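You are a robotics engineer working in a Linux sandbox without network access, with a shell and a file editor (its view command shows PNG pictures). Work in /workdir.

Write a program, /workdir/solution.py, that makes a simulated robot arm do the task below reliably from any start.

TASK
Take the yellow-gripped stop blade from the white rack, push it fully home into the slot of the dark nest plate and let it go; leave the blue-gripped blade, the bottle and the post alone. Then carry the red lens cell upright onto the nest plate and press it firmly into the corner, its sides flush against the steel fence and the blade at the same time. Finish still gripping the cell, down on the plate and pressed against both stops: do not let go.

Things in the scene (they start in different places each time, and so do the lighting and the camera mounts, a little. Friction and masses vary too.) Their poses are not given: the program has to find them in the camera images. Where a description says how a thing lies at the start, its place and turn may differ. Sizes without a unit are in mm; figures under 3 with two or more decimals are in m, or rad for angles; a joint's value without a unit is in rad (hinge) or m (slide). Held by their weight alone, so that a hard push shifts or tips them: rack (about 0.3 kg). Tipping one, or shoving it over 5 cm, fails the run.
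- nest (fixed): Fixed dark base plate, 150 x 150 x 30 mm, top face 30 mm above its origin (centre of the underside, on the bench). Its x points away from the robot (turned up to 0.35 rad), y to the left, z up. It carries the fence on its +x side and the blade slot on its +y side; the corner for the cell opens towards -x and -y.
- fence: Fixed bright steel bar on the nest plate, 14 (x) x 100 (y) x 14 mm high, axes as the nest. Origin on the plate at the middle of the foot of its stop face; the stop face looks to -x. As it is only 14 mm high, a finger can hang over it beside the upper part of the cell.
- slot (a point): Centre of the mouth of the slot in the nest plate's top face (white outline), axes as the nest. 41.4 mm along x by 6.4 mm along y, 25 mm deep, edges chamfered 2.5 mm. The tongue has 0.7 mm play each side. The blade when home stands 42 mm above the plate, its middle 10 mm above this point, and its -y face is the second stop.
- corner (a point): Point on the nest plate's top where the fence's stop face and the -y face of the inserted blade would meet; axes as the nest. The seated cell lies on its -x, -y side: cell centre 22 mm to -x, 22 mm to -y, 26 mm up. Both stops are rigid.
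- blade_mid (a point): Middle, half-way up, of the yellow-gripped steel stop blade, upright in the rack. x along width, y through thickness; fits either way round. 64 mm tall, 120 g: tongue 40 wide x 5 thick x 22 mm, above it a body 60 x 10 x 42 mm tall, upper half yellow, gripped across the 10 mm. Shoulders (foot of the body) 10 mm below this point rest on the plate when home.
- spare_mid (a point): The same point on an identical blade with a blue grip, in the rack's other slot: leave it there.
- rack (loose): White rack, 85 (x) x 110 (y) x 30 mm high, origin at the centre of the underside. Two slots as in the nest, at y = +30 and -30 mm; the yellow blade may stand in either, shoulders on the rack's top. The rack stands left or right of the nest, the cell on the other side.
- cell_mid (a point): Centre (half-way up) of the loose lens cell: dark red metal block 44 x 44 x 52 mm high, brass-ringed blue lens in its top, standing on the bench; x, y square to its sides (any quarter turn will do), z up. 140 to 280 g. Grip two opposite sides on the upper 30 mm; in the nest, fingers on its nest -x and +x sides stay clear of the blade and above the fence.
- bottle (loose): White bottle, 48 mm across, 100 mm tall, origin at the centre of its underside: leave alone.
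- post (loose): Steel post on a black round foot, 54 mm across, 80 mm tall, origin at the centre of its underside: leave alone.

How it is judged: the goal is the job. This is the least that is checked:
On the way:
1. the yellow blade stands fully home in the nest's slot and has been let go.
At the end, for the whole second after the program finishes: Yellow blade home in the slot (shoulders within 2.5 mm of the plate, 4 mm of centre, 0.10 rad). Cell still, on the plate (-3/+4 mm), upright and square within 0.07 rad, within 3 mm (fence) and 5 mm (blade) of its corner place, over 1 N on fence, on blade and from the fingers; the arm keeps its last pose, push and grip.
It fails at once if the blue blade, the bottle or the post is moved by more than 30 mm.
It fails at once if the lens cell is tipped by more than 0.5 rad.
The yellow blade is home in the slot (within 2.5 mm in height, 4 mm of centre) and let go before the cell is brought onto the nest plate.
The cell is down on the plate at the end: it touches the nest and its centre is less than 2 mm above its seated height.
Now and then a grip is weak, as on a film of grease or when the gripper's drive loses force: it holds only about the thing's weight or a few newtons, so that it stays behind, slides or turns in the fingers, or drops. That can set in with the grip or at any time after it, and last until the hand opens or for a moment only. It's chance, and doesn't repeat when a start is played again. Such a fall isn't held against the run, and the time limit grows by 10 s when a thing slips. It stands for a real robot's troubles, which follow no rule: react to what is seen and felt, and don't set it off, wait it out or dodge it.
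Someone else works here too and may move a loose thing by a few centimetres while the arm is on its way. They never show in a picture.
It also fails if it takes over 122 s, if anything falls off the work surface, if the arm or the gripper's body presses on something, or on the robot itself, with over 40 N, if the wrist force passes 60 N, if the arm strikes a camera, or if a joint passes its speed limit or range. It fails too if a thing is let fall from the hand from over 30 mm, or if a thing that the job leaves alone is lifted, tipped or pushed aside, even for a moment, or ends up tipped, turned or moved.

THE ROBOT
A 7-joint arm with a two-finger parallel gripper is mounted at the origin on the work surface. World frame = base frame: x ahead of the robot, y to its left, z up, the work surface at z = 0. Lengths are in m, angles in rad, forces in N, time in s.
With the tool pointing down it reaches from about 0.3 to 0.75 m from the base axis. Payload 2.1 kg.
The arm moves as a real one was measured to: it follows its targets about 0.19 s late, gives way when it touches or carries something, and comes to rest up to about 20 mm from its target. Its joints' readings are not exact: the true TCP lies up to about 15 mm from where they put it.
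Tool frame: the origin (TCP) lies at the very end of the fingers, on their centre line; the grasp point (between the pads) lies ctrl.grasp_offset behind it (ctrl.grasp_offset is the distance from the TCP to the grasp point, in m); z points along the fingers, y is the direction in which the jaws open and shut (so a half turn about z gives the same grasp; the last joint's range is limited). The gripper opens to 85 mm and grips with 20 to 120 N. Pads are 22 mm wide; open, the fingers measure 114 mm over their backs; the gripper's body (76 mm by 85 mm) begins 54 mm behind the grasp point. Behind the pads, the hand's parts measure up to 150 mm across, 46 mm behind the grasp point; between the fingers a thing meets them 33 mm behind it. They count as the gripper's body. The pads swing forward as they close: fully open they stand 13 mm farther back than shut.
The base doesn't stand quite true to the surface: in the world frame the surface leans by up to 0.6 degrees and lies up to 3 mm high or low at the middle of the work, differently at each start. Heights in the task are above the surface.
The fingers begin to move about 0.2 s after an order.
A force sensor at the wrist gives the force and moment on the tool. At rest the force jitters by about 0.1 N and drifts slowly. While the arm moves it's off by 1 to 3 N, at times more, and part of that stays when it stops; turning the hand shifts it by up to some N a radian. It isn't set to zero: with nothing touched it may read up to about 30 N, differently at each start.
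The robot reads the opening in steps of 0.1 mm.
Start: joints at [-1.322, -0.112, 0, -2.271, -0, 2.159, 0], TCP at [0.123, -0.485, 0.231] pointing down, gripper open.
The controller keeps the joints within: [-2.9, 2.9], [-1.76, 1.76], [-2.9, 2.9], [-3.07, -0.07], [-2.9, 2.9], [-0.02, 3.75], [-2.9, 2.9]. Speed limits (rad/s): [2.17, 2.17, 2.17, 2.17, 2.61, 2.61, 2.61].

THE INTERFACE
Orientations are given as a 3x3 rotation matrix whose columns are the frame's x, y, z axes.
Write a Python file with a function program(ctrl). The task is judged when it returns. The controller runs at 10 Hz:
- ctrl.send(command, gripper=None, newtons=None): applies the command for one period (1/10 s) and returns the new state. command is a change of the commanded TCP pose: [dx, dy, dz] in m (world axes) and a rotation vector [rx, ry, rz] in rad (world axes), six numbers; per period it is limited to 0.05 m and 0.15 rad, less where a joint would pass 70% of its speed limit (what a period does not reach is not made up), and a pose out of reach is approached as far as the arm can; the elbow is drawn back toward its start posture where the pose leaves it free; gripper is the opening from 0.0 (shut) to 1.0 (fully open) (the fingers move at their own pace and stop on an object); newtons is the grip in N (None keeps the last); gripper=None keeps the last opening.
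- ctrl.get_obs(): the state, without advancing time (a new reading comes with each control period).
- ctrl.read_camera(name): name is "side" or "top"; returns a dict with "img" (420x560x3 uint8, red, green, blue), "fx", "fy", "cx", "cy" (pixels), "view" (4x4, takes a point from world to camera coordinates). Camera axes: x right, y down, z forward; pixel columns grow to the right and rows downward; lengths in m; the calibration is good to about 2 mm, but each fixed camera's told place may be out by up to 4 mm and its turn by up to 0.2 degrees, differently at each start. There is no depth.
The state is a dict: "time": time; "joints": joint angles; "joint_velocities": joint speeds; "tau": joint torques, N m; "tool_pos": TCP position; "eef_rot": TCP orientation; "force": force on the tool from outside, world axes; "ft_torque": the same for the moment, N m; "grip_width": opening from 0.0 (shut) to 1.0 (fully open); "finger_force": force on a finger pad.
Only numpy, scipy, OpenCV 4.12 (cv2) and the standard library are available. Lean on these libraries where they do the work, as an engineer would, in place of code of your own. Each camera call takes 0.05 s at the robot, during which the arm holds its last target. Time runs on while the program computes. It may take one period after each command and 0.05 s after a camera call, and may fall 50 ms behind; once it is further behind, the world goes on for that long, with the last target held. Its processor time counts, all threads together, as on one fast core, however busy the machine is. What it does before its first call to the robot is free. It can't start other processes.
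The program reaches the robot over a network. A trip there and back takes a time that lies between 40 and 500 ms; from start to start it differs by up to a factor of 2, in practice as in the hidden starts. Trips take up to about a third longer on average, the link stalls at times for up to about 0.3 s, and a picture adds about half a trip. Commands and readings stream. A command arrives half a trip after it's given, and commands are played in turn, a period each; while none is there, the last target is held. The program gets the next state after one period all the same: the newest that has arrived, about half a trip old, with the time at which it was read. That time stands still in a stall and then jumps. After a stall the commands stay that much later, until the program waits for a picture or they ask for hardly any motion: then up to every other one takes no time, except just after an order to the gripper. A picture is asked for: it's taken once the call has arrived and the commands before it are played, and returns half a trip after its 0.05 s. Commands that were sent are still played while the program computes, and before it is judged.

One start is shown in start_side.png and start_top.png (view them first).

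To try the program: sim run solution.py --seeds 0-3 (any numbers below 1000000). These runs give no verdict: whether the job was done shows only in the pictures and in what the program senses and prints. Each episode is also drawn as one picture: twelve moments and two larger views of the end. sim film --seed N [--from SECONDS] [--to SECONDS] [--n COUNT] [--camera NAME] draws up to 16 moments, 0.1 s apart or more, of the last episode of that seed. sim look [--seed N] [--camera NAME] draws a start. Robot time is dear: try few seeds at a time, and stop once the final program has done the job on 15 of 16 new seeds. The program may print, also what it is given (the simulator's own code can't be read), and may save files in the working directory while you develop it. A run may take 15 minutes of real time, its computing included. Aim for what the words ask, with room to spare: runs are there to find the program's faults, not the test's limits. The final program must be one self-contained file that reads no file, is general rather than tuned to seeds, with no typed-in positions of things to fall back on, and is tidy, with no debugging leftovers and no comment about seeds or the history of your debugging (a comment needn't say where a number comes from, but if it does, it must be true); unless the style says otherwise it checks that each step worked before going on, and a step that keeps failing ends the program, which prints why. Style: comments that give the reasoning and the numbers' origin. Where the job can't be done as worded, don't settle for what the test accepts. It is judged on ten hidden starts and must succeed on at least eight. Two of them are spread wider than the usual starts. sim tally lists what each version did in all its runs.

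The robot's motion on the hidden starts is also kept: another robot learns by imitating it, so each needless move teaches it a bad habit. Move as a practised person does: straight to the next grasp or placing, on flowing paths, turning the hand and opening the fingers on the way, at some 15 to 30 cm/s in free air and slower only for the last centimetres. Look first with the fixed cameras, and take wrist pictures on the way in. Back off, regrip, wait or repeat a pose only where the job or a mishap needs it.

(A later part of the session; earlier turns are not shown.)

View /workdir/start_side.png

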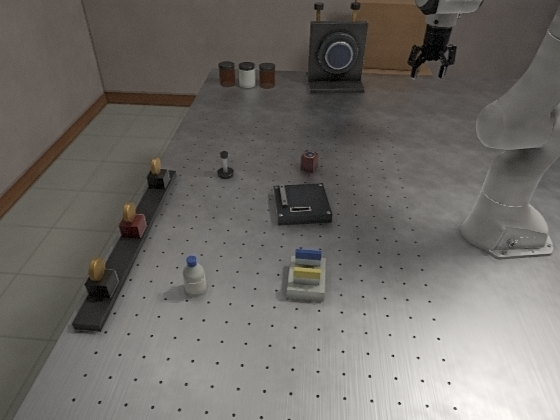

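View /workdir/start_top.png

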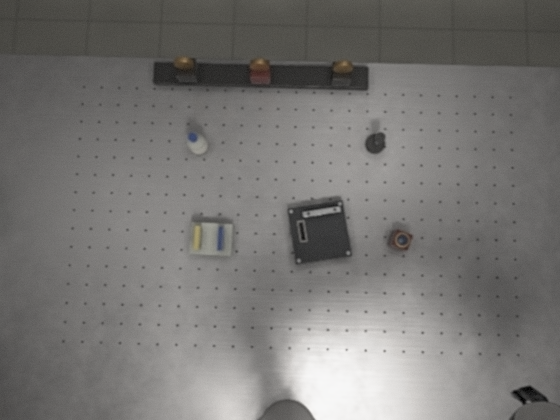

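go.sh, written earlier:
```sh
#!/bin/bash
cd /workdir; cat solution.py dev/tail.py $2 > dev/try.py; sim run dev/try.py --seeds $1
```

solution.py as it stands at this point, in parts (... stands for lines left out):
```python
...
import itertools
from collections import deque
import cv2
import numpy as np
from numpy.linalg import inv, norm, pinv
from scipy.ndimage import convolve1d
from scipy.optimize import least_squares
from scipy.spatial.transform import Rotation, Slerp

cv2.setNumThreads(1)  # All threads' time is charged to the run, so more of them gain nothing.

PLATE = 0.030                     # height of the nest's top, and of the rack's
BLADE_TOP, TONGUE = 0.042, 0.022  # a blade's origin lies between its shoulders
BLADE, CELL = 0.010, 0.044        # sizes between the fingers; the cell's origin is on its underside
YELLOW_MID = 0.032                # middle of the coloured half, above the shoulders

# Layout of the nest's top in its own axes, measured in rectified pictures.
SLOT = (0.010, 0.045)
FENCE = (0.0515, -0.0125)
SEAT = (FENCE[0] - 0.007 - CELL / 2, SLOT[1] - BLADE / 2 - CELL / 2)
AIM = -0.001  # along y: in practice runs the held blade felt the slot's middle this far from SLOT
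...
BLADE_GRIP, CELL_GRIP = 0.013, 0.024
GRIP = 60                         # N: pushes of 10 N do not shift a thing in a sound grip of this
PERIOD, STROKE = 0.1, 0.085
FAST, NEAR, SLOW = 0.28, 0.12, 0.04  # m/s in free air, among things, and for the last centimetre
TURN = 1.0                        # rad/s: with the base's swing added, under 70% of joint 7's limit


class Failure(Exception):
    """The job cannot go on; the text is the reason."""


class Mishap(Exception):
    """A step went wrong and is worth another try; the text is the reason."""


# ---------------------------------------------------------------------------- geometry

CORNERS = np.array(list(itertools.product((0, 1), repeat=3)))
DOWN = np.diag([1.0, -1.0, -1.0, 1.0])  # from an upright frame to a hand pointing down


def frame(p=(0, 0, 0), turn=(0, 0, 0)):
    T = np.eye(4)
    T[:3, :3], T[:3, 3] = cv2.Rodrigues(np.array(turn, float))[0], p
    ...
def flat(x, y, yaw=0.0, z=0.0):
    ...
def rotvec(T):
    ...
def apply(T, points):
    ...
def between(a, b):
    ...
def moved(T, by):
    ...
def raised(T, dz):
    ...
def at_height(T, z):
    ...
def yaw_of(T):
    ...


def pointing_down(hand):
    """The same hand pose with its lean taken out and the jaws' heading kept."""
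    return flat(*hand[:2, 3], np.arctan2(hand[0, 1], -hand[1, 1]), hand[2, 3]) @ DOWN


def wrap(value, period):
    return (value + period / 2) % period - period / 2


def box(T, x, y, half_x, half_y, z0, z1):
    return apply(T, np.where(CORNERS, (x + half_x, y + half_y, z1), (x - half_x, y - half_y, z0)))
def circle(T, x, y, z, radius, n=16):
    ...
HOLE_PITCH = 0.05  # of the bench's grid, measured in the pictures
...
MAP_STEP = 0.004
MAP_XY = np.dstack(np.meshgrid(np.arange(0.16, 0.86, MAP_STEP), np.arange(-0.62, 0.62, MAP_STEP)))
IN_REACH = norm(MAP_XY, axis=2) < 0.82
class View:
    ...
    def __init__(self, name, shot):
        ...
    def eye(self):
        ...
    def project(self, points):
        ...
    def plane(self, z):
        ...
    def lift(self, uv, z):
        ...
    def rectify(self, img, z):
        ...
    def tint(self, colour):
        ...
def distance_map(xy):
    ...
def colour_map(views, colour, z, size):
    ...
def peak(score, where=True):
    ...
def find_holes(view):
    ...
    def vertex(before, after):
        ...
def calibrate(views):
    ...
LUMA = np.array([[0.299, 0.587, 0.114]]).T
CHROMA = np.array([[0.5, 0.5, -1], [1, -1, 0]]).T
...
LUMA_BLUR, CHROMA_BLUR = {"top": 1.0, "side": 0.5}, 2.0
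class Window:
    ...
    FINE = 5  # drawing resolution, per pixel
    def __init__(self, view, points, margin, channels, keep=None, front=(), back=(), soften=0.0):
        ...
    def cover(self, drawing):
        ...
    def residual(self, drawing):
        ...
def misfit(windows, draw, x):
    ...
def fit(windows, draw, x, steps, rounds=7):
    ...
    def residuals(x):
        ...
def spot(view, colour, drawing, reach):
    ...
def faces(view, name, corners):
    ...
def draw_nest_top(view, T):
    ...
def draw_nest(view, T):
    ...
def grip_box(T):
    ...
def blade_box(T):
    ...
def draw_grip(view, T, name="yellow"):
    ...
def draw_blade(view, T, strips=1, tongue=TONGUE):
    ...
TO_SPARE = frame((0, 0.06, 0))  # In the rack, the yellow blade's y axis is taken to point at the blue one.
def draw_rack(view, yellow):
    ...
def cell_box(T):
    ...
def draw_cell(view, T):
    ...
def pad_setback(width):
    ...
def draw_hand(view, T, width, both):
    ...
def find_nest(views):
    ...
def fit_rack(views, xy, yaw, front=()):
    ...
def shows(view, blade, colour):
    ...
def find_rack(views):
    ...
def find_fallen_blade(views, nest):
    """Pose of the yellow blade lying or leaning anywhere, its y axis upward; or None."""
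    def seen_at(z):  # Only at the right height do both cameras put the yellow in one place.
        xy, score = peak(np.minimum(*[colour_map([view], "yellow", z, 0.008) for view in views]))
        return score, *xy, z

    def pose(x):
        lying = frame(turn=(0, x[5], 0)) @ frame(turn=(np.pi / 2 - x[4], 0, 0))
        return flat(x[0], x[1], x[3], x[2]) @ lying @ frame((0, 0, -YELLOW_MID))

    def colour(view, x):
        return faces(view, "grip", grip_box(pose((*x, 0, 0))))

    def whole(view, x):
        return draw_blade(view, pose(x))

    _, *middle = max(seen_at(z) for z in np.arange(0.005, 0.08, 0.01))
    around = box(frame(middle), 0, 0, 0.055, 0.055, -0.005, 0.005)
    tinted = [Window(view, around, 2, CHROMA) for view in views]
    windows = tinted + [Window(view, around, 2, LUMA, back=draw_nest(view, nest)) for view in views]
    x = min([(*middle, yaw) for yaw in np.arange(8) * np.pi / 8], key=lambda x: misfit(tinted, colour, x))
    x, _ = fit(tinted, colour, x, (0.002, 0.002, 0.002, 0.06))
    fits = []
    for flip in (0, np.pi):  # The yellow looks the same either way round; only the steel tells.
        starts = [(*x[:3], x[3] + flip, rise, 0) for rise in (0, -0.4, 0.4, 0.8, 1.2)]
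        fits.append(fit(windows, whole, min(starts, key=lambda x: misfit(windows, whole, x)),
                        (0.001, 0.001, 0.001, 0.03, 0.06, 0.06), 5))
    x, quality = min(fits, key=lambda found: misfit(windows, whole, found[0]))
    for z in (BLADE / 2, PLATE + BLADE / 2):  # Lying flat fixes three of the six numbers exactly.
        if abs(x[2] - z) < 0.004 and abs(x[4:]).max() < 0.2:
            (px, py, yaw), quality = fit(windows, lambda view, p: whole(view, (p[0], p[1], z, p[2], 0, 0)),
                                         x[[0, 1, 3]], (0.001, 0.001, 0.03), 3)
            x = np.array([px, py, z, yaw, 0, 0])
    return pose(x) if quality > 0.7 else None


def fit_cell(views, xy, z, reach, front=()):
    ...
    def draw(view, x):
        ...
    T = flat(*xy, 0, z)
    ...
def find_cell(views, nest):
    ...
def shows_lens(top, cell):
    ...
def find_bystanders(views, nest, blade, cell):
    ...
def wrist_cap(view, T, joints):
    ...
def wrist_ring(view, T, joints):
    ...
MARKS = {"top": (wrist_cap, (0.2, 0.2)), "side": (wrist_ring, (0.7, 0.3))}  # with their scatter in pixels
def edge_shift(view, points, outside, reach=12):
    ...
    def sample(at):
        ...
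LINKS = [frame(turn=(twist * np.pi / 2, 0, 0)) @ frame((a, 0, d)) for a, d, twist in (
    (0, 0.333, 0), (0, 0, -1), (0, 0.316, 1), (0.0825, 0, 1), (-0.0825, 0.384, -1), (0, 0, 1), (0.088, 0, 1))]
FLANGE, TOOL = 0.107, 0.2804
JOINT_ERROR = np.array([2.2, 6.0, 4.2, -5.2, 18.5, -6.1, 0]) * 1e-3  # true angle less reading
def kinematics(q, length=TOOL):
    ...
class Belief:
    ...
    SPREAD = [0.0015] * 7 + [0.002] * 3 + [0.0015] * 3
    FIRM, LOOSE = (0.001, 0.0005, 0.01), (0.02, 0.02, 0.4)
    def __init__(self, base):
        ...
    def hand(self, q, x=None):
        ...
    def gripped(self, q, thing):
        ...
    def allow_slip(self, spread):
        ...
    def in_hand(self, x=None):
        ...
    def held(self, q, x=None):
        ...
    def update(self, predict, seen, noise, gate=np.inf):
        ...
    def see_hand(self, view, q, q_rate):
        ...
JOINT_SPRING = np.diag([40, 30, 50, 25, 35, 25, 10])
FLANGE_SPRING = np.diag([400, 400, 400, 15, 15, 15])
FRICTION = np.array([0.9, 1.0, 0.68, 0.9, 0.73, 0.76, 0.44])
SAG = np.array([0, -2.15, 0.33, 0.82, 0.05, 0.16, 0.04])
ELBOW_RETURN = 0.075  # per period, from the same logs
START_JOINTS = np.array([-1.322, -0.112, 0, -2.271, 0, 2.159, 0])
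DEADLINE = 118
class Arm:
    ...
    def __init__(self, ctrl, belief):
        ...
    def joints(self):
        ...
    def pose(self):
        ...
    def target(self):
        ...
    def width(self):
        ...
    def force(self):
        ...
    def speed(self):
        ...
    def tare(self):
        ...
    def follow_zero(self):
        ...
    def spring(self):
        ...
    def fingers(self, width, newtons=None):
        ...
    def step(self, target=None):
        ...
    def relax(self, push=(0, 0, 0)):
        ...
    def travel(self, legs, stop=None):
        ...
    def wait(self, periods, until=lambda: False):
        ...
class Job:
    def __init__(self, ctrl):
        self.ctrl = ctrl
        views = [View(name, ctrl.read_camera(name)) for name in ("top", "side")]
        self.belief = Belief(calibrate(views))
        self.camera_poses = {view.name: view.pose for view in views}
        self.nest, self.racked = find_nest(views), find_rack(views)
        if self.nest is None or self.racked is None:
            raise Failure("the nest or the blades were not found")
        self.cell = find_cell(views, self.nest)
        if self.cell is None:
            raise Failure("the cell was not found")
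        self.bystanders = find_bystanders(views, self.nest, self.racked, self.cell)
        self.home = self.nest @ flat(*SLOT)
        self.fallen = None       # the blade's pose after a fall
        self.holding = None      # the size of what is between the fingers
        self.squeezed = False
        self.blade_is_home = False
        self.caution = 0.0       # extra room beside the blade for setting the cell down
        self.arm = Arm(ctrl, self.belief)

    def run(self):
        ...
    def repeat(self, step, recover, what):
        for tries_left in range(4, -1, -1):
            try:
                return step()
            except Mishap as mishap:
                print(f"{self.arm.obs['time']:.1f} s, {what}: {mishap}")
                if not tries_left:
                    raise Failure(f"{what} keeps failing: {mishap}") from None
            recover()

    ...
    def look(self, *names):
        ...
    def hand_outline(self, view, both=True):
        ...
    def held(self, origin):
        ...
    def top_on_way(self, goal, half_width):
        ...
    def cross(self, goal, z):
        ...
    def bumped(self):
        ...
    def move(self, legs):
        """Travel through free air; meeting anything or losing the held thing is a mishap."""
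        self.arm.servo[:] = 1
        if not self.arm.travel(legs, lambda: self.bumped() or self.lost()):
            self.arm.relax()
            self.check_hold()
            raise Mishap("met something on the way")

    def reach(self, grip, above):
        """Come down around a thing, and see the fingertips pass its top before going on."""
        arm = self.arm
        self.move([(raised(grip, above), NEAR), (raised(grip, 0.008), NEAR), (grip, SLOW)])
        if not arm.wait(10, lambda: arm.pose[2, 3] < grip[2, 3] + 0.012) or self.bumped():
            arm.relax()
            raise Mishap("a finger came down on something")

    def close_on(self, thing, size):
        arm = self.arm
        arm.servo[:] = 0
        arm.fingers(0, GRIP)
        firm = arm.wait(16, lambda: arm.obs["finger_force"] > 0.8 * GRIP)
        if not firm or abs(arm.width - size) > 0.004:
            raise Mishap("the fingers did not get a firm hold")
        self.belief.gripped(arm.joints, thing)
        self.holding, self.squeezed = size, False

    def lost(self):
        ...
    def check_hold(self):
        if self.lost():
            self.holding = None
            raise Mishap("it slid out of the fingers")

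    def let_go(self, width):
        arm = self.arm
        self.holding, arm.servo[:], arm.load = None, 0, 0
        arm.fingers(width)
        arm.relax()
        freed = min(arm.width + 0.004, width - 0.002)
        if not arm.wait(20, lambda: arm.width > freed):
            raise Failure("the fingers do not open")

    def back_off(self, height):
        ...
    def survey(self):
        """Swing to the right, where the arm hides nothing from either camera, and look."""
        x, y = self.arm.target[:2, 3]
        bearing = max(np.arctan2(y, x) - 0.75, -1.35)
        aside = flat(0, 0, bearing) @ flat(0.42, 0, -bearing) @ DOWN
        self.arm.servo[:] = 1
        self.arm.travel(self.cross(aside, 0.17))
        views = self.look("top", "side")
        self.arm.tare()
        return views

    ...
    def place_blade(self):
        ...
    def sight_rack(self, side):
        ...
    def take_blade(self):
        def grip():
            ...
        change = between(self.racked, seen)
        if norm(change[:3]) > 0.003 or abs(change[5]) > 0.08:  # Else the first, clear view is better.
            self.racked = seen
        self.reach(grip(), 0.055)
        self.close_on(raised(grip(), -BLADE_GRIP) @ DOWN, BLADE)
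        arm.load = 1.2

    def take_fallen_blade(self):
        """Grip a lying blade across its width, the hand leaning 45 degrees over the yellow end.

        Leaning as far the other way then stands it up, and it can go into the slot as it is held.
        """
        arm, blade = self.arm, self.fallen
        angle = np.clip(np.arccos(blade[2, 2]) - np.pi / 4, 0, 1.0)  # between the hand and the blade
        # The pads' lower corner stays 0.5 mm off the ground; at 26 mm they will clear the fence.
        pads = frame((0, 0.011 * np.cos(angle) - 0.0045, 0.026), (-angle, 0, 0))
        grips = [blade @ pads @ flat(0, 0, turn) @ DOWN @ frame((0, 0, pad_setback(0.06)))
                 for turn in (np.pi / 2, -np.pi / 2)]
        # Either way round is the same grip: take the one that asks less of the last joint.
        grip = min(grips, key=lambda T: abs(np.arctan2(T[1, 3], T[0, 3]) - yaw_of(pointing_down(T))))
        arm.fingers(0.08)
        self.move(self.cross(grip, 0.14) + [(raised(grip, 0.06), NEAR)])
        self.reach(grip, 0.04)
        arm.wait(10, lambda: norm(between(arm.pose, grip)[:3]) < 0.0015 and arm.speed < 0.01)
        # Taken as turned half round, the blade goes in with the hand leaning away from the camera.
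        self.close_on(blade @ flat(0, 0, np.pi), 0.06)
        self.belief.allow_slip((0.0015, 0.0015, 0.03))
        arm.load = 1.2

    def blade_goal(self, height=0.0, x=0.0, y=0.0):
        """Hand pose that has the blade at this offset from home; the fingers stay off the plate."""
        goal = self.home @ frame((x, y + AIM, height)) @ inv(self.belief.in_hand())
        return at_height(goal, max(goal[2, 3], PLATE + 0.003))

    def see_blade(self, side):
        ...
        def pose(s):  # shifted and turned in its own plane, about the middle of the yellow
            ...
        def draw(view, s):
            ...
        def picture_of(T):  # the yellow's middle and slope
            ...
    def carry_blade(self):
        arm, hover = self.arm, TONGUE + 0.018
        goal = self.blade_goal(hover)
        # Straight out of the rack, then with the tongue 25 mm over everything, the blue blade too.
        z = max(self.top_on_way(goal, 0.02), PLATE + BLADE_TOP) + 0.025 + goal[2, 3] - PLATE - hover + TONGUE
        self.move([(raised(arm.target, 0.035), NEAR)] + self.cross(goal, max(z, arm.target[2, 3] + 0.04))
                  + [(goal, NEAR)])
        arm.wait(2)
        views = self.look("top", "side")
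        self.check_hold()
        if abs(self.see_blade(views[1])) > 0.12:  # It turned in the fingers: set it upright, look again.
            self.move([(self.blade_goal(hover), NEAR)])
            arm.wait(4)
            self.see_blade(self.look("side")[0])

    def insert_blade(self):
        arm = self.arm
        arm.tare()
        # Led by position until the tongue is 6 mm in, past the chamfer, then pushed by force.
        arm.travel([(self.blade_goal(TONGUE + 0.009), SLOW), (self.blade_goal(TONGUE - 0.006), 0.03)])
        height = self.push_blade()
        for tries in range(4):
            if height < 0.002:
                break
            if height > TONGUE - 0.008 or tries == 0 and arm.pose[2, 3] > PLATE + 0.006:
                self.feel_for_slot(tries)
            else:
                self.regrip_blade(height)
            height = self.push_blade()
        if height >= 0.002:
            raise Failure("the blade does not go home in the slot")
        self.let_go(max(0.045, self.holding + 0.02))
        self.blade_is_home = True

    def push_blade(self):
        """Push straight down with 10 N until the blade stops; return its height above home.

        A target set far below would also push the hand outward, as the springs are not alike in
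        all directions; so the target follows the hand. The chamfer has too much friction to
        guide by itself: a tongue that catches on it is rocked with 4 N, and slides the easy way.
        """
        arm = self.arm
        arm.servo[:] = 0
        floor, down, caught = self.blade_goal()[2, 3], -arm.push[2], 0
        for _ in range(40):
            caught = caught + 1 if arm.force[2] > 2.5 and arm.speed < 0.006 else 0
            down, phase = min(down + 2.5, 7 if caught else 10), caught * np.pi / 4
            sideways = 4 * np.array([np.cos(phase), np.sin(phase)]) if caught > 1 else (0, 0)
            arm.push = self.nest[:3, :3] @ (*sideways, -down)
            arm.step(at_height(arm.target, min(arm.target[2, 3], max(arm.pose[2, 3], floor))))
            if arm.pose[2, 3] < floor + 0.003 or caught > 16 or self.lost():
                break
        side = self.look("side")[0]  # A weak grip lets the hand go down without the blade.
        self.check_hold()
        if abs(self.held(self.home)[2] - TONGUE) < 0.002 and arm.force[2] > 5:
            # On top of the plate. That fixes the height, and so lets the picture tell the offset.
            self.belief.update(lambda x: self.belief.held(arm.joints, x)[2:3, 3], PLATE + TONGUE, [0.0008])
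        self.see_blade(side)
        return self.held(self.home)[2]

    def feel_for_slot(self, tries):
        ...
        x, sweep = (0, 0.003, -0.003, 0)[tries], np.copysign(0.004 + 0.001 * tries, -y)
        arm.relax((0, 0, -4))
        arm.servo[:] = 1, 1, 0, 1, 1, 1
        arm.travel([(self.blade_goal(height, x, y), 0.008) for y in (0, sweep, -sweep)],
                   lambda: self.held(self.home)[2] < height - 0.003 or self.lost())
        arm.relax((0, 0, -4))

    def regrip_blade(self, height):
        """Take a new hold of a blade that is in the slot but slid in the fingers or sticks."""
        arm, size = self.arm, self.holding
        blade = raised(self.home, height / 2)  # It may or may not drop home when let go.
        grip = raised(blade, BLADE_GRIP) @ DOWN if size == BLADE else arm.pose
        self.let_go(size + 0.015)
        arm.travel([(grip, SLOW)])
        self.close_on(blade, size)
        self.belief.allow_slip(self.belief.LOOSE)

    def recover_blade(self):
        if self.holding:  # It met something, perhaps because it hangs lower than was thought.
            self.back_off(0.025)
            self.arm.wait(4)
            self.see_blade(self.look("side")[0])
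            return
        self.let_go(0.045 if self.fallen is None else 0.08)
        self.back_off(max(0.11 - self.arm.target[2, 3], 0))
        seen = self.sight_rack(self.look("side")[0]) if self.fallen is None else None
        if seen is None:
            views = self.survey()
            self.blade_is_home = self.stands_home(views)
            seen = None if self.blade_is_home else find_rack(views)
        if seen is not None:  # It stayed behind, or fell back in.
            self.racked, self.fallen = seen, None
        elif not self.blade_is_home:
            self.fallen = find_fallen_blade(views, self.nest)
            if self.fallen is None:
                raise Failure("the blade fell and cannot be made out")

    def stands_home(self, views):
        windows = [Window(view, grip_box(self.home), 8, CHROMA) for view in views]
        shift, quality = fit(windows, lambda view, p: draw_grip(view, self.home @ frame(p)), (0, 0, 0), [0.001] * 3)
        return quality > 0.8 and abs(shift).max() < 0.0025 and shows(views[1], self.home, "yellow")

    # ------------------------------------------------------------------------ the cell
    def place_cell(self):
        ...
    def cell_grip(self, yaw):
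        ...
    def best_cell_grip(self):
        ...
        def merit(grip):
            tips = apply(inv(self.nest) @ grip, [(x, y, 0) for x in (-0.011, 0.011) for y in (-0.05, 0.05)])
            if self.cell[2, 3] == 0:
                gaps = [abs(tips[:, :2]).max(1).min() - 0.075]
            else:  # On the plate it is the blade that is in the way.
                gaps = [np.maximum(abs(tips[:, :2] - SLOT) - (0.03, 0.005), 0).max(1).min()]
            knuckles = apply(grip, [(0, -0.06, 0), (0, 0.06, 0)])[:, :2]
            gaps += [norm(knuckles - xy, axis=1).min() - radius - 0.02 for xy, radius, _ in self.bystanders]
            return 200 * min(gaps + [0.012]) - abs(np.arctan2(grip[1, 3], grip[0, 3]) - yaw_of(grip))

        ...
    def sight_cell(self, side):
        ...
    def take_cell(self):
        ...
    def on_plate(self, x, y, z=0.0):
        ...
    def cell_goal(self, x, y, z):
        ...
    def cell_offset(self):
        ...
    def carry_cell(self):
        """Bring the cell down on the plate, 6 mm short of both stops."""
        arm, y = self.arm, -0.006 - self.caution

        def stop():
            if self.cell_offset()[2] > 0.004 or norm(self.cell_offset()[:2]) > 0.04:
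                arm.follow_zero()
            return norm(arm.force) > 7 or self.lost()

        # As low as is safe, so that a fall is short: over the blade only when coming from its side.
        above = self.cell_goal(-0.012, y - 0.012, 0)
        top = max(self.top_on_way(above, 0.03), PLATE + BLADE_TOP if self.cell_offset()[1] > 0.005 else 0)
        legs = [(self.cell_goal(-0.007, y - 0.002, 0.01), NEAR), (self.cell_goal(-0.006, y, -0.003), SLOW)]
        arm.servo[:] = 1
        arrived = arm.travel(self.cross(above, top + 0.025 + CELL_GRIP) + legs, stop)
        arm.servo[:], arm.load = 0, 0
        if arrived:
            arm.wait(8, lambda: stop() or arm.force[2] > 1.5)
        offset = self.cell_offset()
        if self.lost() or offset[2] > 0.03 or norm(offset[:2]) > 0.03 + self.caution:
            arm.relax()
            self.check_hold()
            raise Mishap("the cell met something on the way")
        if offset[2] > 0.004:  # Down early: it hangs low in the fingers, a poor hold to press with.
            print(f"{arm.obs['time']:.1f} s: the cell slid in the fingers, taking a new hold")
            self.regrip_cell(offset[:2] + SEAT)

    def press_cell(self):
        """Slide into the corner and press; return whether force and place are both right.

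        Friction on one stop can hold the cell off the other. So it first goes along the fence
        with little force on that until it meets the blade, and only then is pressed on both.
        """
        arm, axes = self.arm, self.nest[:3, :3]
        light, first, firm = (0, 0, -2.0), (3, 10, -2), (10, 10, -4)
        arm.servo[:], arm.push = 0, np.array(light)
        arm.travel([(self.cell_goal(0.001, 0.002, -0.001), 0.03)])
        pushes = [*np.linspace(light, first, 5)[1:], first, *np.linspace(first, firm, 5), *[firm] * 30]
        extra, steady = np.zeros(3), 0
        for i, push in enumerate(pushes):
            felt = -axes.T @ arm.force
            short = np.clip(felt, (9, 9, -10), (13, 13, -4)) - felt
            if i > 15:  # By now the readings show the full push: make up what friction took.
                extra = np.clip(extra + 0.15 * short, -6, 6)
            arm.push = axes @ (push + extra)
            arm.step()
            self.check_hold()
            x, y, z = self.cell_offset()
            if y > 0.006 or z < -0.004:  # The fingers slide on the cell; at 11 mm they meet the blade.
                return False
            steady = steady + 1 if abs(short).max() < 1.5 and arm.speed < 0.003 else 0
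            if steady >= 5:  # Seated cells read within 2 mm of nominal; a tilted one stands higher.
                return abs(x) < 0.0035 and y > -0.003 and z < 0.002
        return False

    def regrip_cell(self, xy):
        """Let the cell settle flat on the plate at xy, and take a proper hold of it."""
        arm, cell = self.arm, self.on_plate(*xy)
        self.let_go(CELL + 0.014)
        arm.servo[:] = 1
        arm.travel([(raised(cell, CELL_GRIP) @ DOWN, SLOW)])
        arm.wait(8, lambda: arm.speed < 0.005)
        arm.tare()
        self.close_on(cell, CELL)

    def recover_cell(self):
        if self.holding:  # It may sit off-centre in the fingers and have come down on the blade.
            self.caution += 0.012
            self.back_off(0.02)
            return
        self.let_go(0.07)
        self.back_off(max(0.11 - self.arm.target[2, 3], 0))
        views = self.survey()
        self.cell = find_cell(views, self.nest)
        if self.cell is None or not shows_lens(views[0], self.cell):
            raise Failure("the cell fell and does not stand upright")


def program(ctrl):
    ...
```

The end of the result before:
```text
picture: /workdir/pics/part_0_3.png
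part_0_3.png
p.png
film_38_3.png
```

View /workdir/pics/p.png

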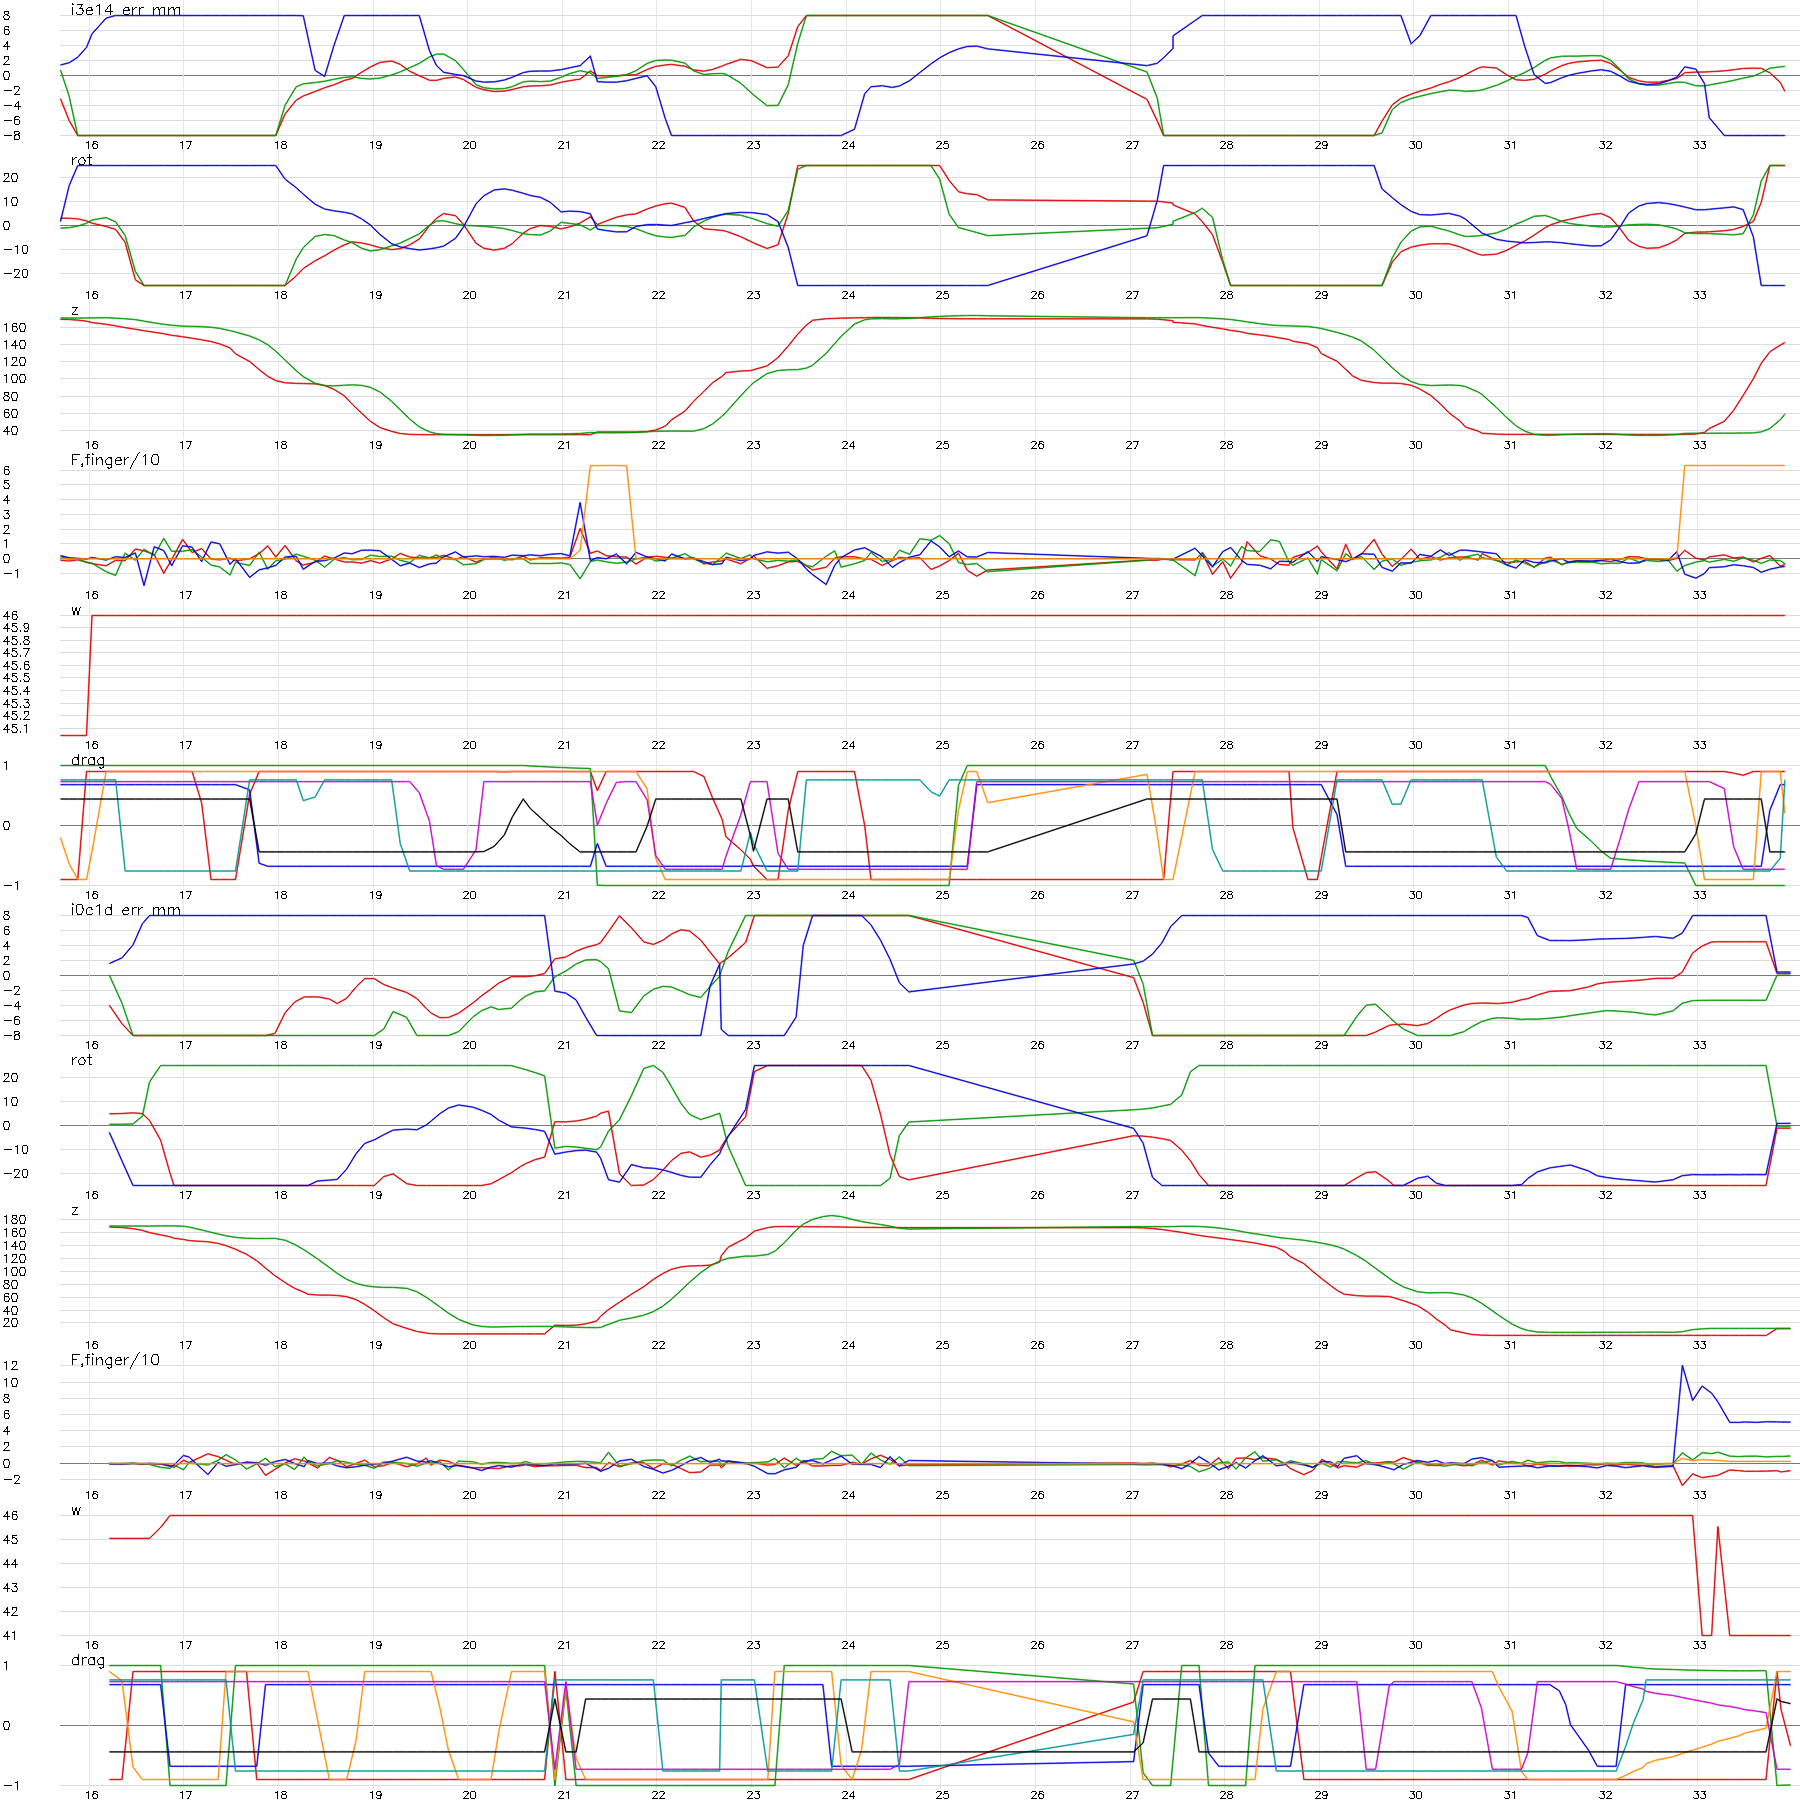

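```bash
cd /workdir; python3 - <<'E'
s=open('solution.py').read()
def rep(a,b):
    global s
    assert a in s,a
    s=s.replace(a,b)
def span(a,b,new):
    global s
    i=s.index(a);j=s.index(b,i);s=s[:i]+new+s[j:]
rep("its y axis upward; or None","its y axis downward; or None")
rep("frame(turn=(np.pi / 2 - x[4], 0, 0))","frame(turn=(x[4] - np.pi / 2, 0, 0))")
span("    def take_fallen_blade","    def blade_goal",'''    def grip_across(self, blade, angle):
        """Hand pose on the ends of a lying blade's body, at this angle to the blade's own axis."""
        # The pads' lowest corner stays 1 mm off the ground; at 26 mm they will clear the fence.
        pads = blade @ frame((0, 0.004 - 0.011 * abs(np.cos(angle)), 0.026), (angle, 0, 0))
        return [pads @ flat(0, 0, turn) @ DOWN @ frame((0, 0, pad_setback(WIDE))) for turn in (np.pi / 2, -np.pi / 2)]

    def close_across(self, blade):
        arm = self.arm
        arm.wait(10, lambda: norm(between(arm.pose, arm.target)[:3]) < 0.0015 and arm.speed < 0.01)
        self.close_on(blade, WIDE)
        self.belief.allow_slip((0.0015, 0.0015, 0.03))
        arm.load = 1.2

    def take_fallen_blade(self):
        """Get hold of a fallen blade so that a leaning hand can stand it in the slot.

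        The hand takes it pointing down, which needs the least room and suits the wrist anywhere.
        One that lay flat is then laid on the plate and taken again, the hand leaning 45 degrees
        over the yellow end: leaning as far the other way, clear of the camera, stands it up.
        """
        arm, blade = self.arm, self.fallen
        angle = np.arccos(blade[2, 2])
        # Either way round is the same grip: take the one that asks less of the last joint.
        grip = min(self.grip_across(blade, angle), key=last_joint_turn)
        arm.fingers(0.08)
        self.move(self.cross(grip, 0.13) + [(raised(grip, 0.06), NEAR)])
        self.reach(grip, 0.04)
        self.close_across(blade)
        if angle < 0.9:
            return
        laid = self.nest @ frame((-0.015, -0.025, BLADE / 2), (-np.pi / 2, 0, 0))  # Open fingers clear the fence.
        goal = laid @ inv(self.belief.in_hand())
        z = max(self.top_on_way(goal, 0.04), PLATE + BLADE_TOP) + 0.035
        self.move(self.cross(goal, z) + [(raised(goal, 0.01), NEAR), (goal, SLOW)])
        arm.wait(4)
        self.let_go(0.08)
        grip = min(self.grip_across(laid, np.pi / 4), key=lambda T: norm(between(goal, T)[3:]))
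        self.move([(raised(grip, 0.006), SLOW), (grip, SLOW)])
        self.close_across(laid)

''')
rep('''BLADE, CELL = 0.010, 0.044        # sizes between the fingers; the cell's origin is on its underside
''','''BLADE, WIDE = 0.010, 0.060        # its body's thickness and width
CELL = 0.044                      # the cell's origin is on its underside
''')
rep('''def wrap(value''','''def last_joint_turn(hand):
    """About how far from its middle the last joint stands for this pose."""
    return abs(np.arctan2(hand[1, 3], hand[0, 3]) - yaw_of(pointing_down(hand)))


def wrap(value''')
rep("- abs(np.arctan2(grip[1, 3], grip[0, 3]) - yaw_of(grip))","- last_joint_turn(grip)")
span("        for tries in range(4):\n            if height < 0.002","    def push_blade",'''        tries = 0
        while height > TONGUE - 0.008:  # Not past the chamfer: it would topple if let go.
            if tries == 4:
                raise Failure("the tongue does not find the slot")
            print(f"{arm.obs['time']:.1f} s: the tongue missed the slot, feeling for it")
            self.feel_for_slot(tries)
            height, tries = self.push_blade(), tries + 1
        self.let_go(max(0.045, self.holding + 0.02))
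        if height > 0.002:  # Let go, it most likely drops home; a clear view will tell.
            raise Mishap("the blade is in the slot but was not seen to be home")
        self.blade_is_home = True

''')
span("    def regrip_blade","    def stands_home",'''    def recover_blade(self):
        if self.holding:  # It met something, perhaps because it hangs lower than was thought.
            self.back_off(0.025)
            self.arm.wait(4)
            self.see_blade(self.look("side")[0])
            return
        self.let_go(0.045 if self.fallen is None else 0.08)
        if self.left_behind and self.fallen is None:
            return
        views = self.survey()
        self.blade_is_home, racked = self.stands_home(views), find_rack(views)
        if racked is not None:
            self.racked, self.fallen = racked, None
        elif not self.blade_is_home:
            self.fallen = find_fallen_blade(views, self.nest)
            if self.fallen is None:
                raise Failure("the blade fell and cannot be made out")

''')
rep('''        self.back_off(max(0.11 - self.arm.target[2, 3], 0))
        views = self.survey()
        self.cell''','''        if self.left_behind:
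            return
        views = self.survey()
        self.cell''')
rep('''        self.squeezed = False
''','''        self.squeezed = False    # whether this grip has been tightened
        self.left_behind = False  # whether, after a mishap, the thing should still be where it was
''')
rep('''        for tries_left in range(4, -1, -1):
            try:
                return step()
''','''        for tries_left in range(5, -1, -1):
            try:
                return step()
''')
rep('''class Mishap(Exception):
    """A step went wrong and is worth another try; the text is the reason."""
''','''class Mishap(Exception):
    """A step went wrong and is worth another try; `in_place` if the thing has not left its place."""

    def __init__(self, reason, in_place=False):
        super().__init__(reason)
        self.in_place = in_place
''')
rep('''        self.left_behind = False  # whether, after a mishap, the thing should still be where it was
''','')
rep('''from None
            recover()''','''from None
                recover(mishap.in_place)''')
rep("def recover_blade(self):","def recover_blade(self, in_place):");rep("def recover_cell(self):","def recover_cell(self, in_place):")
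s=s.replace("self.left_behind","in_place")
rep('''            self.arm.relax()
            self.check_hold()
            raise Mishap("met something on the way")''','''            self.check_hold()
            self.arm.relax()
            raise Mishap("met something on the way")''')
rep('''        firm = arm.wait(16, lambda: arm.obs["finger_force"] > 0.8 * GRIP)
        if not firm or abs(arm.width - size) > 0.004:
            raise Mishap("the fingers did not get a firm hold")''','''        if not arm.wait(16, lambda: arm.obs["finger_force"] > 0.8 * GRIP and abs(arm.width - size) < 0.003):
            raise Mishap("the fingers did not get a firm hold", in_place=abs(arm.width - size) < 0.003)''')
rep('''            self.holding = None
            raise Mishap("it slid out of the fingers")''','''            self.holding = None
            # The fingertips leave a thing that stays behind within 30 mm.
            way = between(self.belief.hand(self.belief.grasp[0]), self.arm.pose)[:3]
            raise Mishap("it slid out of the fingers", in_place=norm(way) < 0.06)''')
rep('''        arm.fingers(width)
        arm.relax()
''','''        arm.fingers(width)
        if arm.push.any() or norm(arm.force) > 4:  # Or the hand would spring as the thing comes free.
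            arm.relax()
''')
rep('''        freed = min(arm.width + 0.004, width - 0.002)
        if not arm.wait(20, lambda: arm.width > freed):''','''        arm.step()
        freed = min(arm.width + 0.004, width - 0.002)
        if not arm.wait(20, lambda: arm.width > freed):''')
rep('''        offset = self.cell_offset()
        if self.lost() or offset[2] > 0.03 or norm(offset[:2]) > 0.03 + self.caution:
            arm.relax()
            self.check_hold()
''','''        self.check_hold()
        offset = self.cell_offset()
        if offset[2] > 0.03 or norm(offset[:2]) > 0.03 + self.caution:
            arm.relax()
''')
rep('''        self.let_go(CELL + 0.014)
''','''        arm.relax()
        self.let_go(CELL + 0.014)
''')
rep('''        self.arm.travel(self.cross(aside, 0.17))''','''        self.arm.travel([(at_height(self.arm.target, max(0.1, self.arm.target[2, 3])), NEAR)] + self.cross(aside, 0.17))''')
open('solution.py','w').write(s)
E
dev/go.sh 3 dev/d1.py | cut -c1-200;  (echo "_WHAT='blade';_FRAC=0.15"; cat dev/drop.py) > dev/d2.py; dev/go.sh 15 dev/d2.py | cut -c1-200
```

```text
seed 3: ran (73.28 s, 2.15 s of it while the program computed)
  peaks (forces smoothed over 0.04 s; joint_speed as a share of its limit): {'wrist_N': 16.06, 'joint_speed': 0.72}; upsets: ['cell was moved 25 mm at 9.9 s']
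  printed:
      4.9 sight_rack [ 0.   0.5 -8.2] F [-0.5 -0.1 -0.1] ff 0
      7.2 close_on [ 1.4  0.4 -0.2  1.4  0.6  0.6] F [ 0.  -0.1 -1. ] ff 60
      DROP at [ 483.5 -256.5  104.7]
      9.1 WEAK True 0.2
    9.5 s, placing the blade: it slid out of the fingers
      13.7 survey [-1.1  0.6  0.7  2.5 -1.7 -0.5] F [0. 0. 0.] ff 0
      fallen (array([ 485.3, -117. ,    5. ]), array([-92.3,  38.5,   0. ]))
      19.1 close_on [ 2.9 -1.6  2.2 -1.2 -2.1  0.4] F [ 1.1 -0.2  0.2] ff 66
      19.2 WEAK False 65.9
    27.6 s, placing the blade: the fingers did not get a firm hold
      32.8 survey [-1.   2.1 -0.   2.3  0.2 -0.8] F [0. 0. 0.] ff 0
      fallen (array([470.9,   9. ,  35. ]), array([-7.8, 99.7,  0. ]))
      38.4 close_on [  6.8   0.4   4.2   2.7 -16.1  -1.5] F [0.5 0.2 0.5] ff 64
      44.9 close_on [ 3.9 -1.6  0.7  0.4 -5.4 -3.4] F [-0.1 -0.1 -1.6] ff 64
      49.5 see_blade [ 4.1 -3.  37.2] slip [ 0.  -0.5 -1.6] F [-0.   0.4  0.4] ff 64
      53.3 see_blade [-1.5  2.5  2.6] slip [-0.  -0.5 -1.6] F [-1.8  0.9 11.2] ff 66
    54.0 s, placing the blade: the blade is in the slot but was not seen to be home
      58.4 survey [-1.8  1.4 -0.1  7.5  1.5 -3.2] F [0. 0. 0.] ff 0
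      62.1 sight_cell [-12.6  21.6] F [ 0.3 -0.4 -0.5] ff 0
      64.5 close_on [ 1.   0.9 -0.1  0.9  2.1 -0.4] F [ 0.5  0.2 -2.2] ff 64
      68.0 carry_cell [-7.  -6.8 -1.4] F [-0.8 -0.1  3.1] ff 64
      71.0 press_cell True [-0.3  2.2 -1.2] tilt [-0.3  5.4 -2.5] F [-10.7  -9.2   7.5] ff 65
    Done: the blade is home and the cell is held pressed into the corner.
    KEY 0c1d3898
seed 3 drawn, picture: /workdir/pics/film_39_3.png
1 run
seed 15: ran (103.17 s, 5.45 s of it while the program computed)
  peaks (forces smoothed over 0.04 s; joint_speed as a share of its limit): {'wrist_N': 11.99, 'joint_speed': 0.62}
  printed:
      6.6 sight_rack [ 0.4  0.4 10.5] F [-0.4 -0.3 -0.3] ff 0
      8.9 close_on [ 0.8 -0.4 -0.9 -2.4  4.1 -0.3] F [-0.   0.3 -0.9] ff 62
      DROP at [477.2 200.  133.6]
      11.4 WEAK True 0.0
    12.8 s, placing the blade: it slid out of the fingers
      17.0 survey [-0.9  1.9  0.8  3.5 -0.6 -0.3] F [0. 0. 0.] ff 0
      fallen (array([432.1,  14.6,  35. ]), array([ 46.7, -88.4,   0. ]))
      22.6 close_on [ 1.5  0.5  2.5  1.  -1.3 -0.2] F [3.5 0.5 0.6] ff 65
      22.7 WEAK False 63.9
    32.1 s, placing the blade: the fingers did not get a firm hold
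      37.3 survey [-1.2  1.3 -0.5  2.9  3.3  9.7] F [0. 0. 0.] ff 0
      fallen (array([485. , -26.4,  35. ]), array([30.1, 95.4,  0. ]))
      43.8 close_on [ 1.3 -1.8  0.1  3.2  1.9 -0.9] F [-11.9  -3.5  41.6] ff 51
    50.9 s, placing the blade: the fingers did not get a firm hold
      56.0 survey [-1.2  1.1  0.2  5.5  0.2 11.1] F [0. 0. 0.] ff 0
      fallen (array([483.3, -28.2,  35. ]), array([31.6, 94.9,  0. ]))
      61.9 close_on [ 3.3 -0.1  2.5 -1.5 -4.1  2.3] F [ 0.3  0.  -1.2] ff 65
    69.1 s, placing the blade: the fingers did not get a firm hold
      74.1 survey [-1.5  1.3  0.   5.6  1.5 10.2] F [0. 0. 0.] ff 0
      fallen (array([482.8, -27.7,  35. ]), array([33.8, 94.1,  0. ]))
      80.0 close_on [ 1.5  0.1 -0.2 -1.4  3.1  1.7] F [-12.6  -3.8  42.6] ff 52
      80.3 WEAK True 26.1
      80.8 WEAK False 130.3
    80.8 s, placing the blade: it slid out of the fingers
      85.0 survey [-0.7 -0.2  0.3  5.5 -2.8 12.1] F [0. 0. 0.] ff 0
      fallen (array([479.9, -10.9,  35. ]), array([42.8, 90.4,  0. ]))
      91.8 close_on [ 2.8 -0.5  2.8 -1.1 -4.7 -1.5] F [ 0.7 -0.2 -1.1] ff 66
      98.4 close_on [ 4.8 -3.1  0.5 -3.1 -8.4  0.5] F [-0.4  0.1 -0.7] ff 64
      100.5 WEAK True 13.2
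      100.6 WEAK False 63.9
    101.0 s, placing the blade: it slid out of the fingers
    Stopped: placing the blade keeps failing: it slid out of the fingers
    KEY 0a9790bb
seed 15 drawn, picture: /workdir/pics/film_40_15.png
1 run
```

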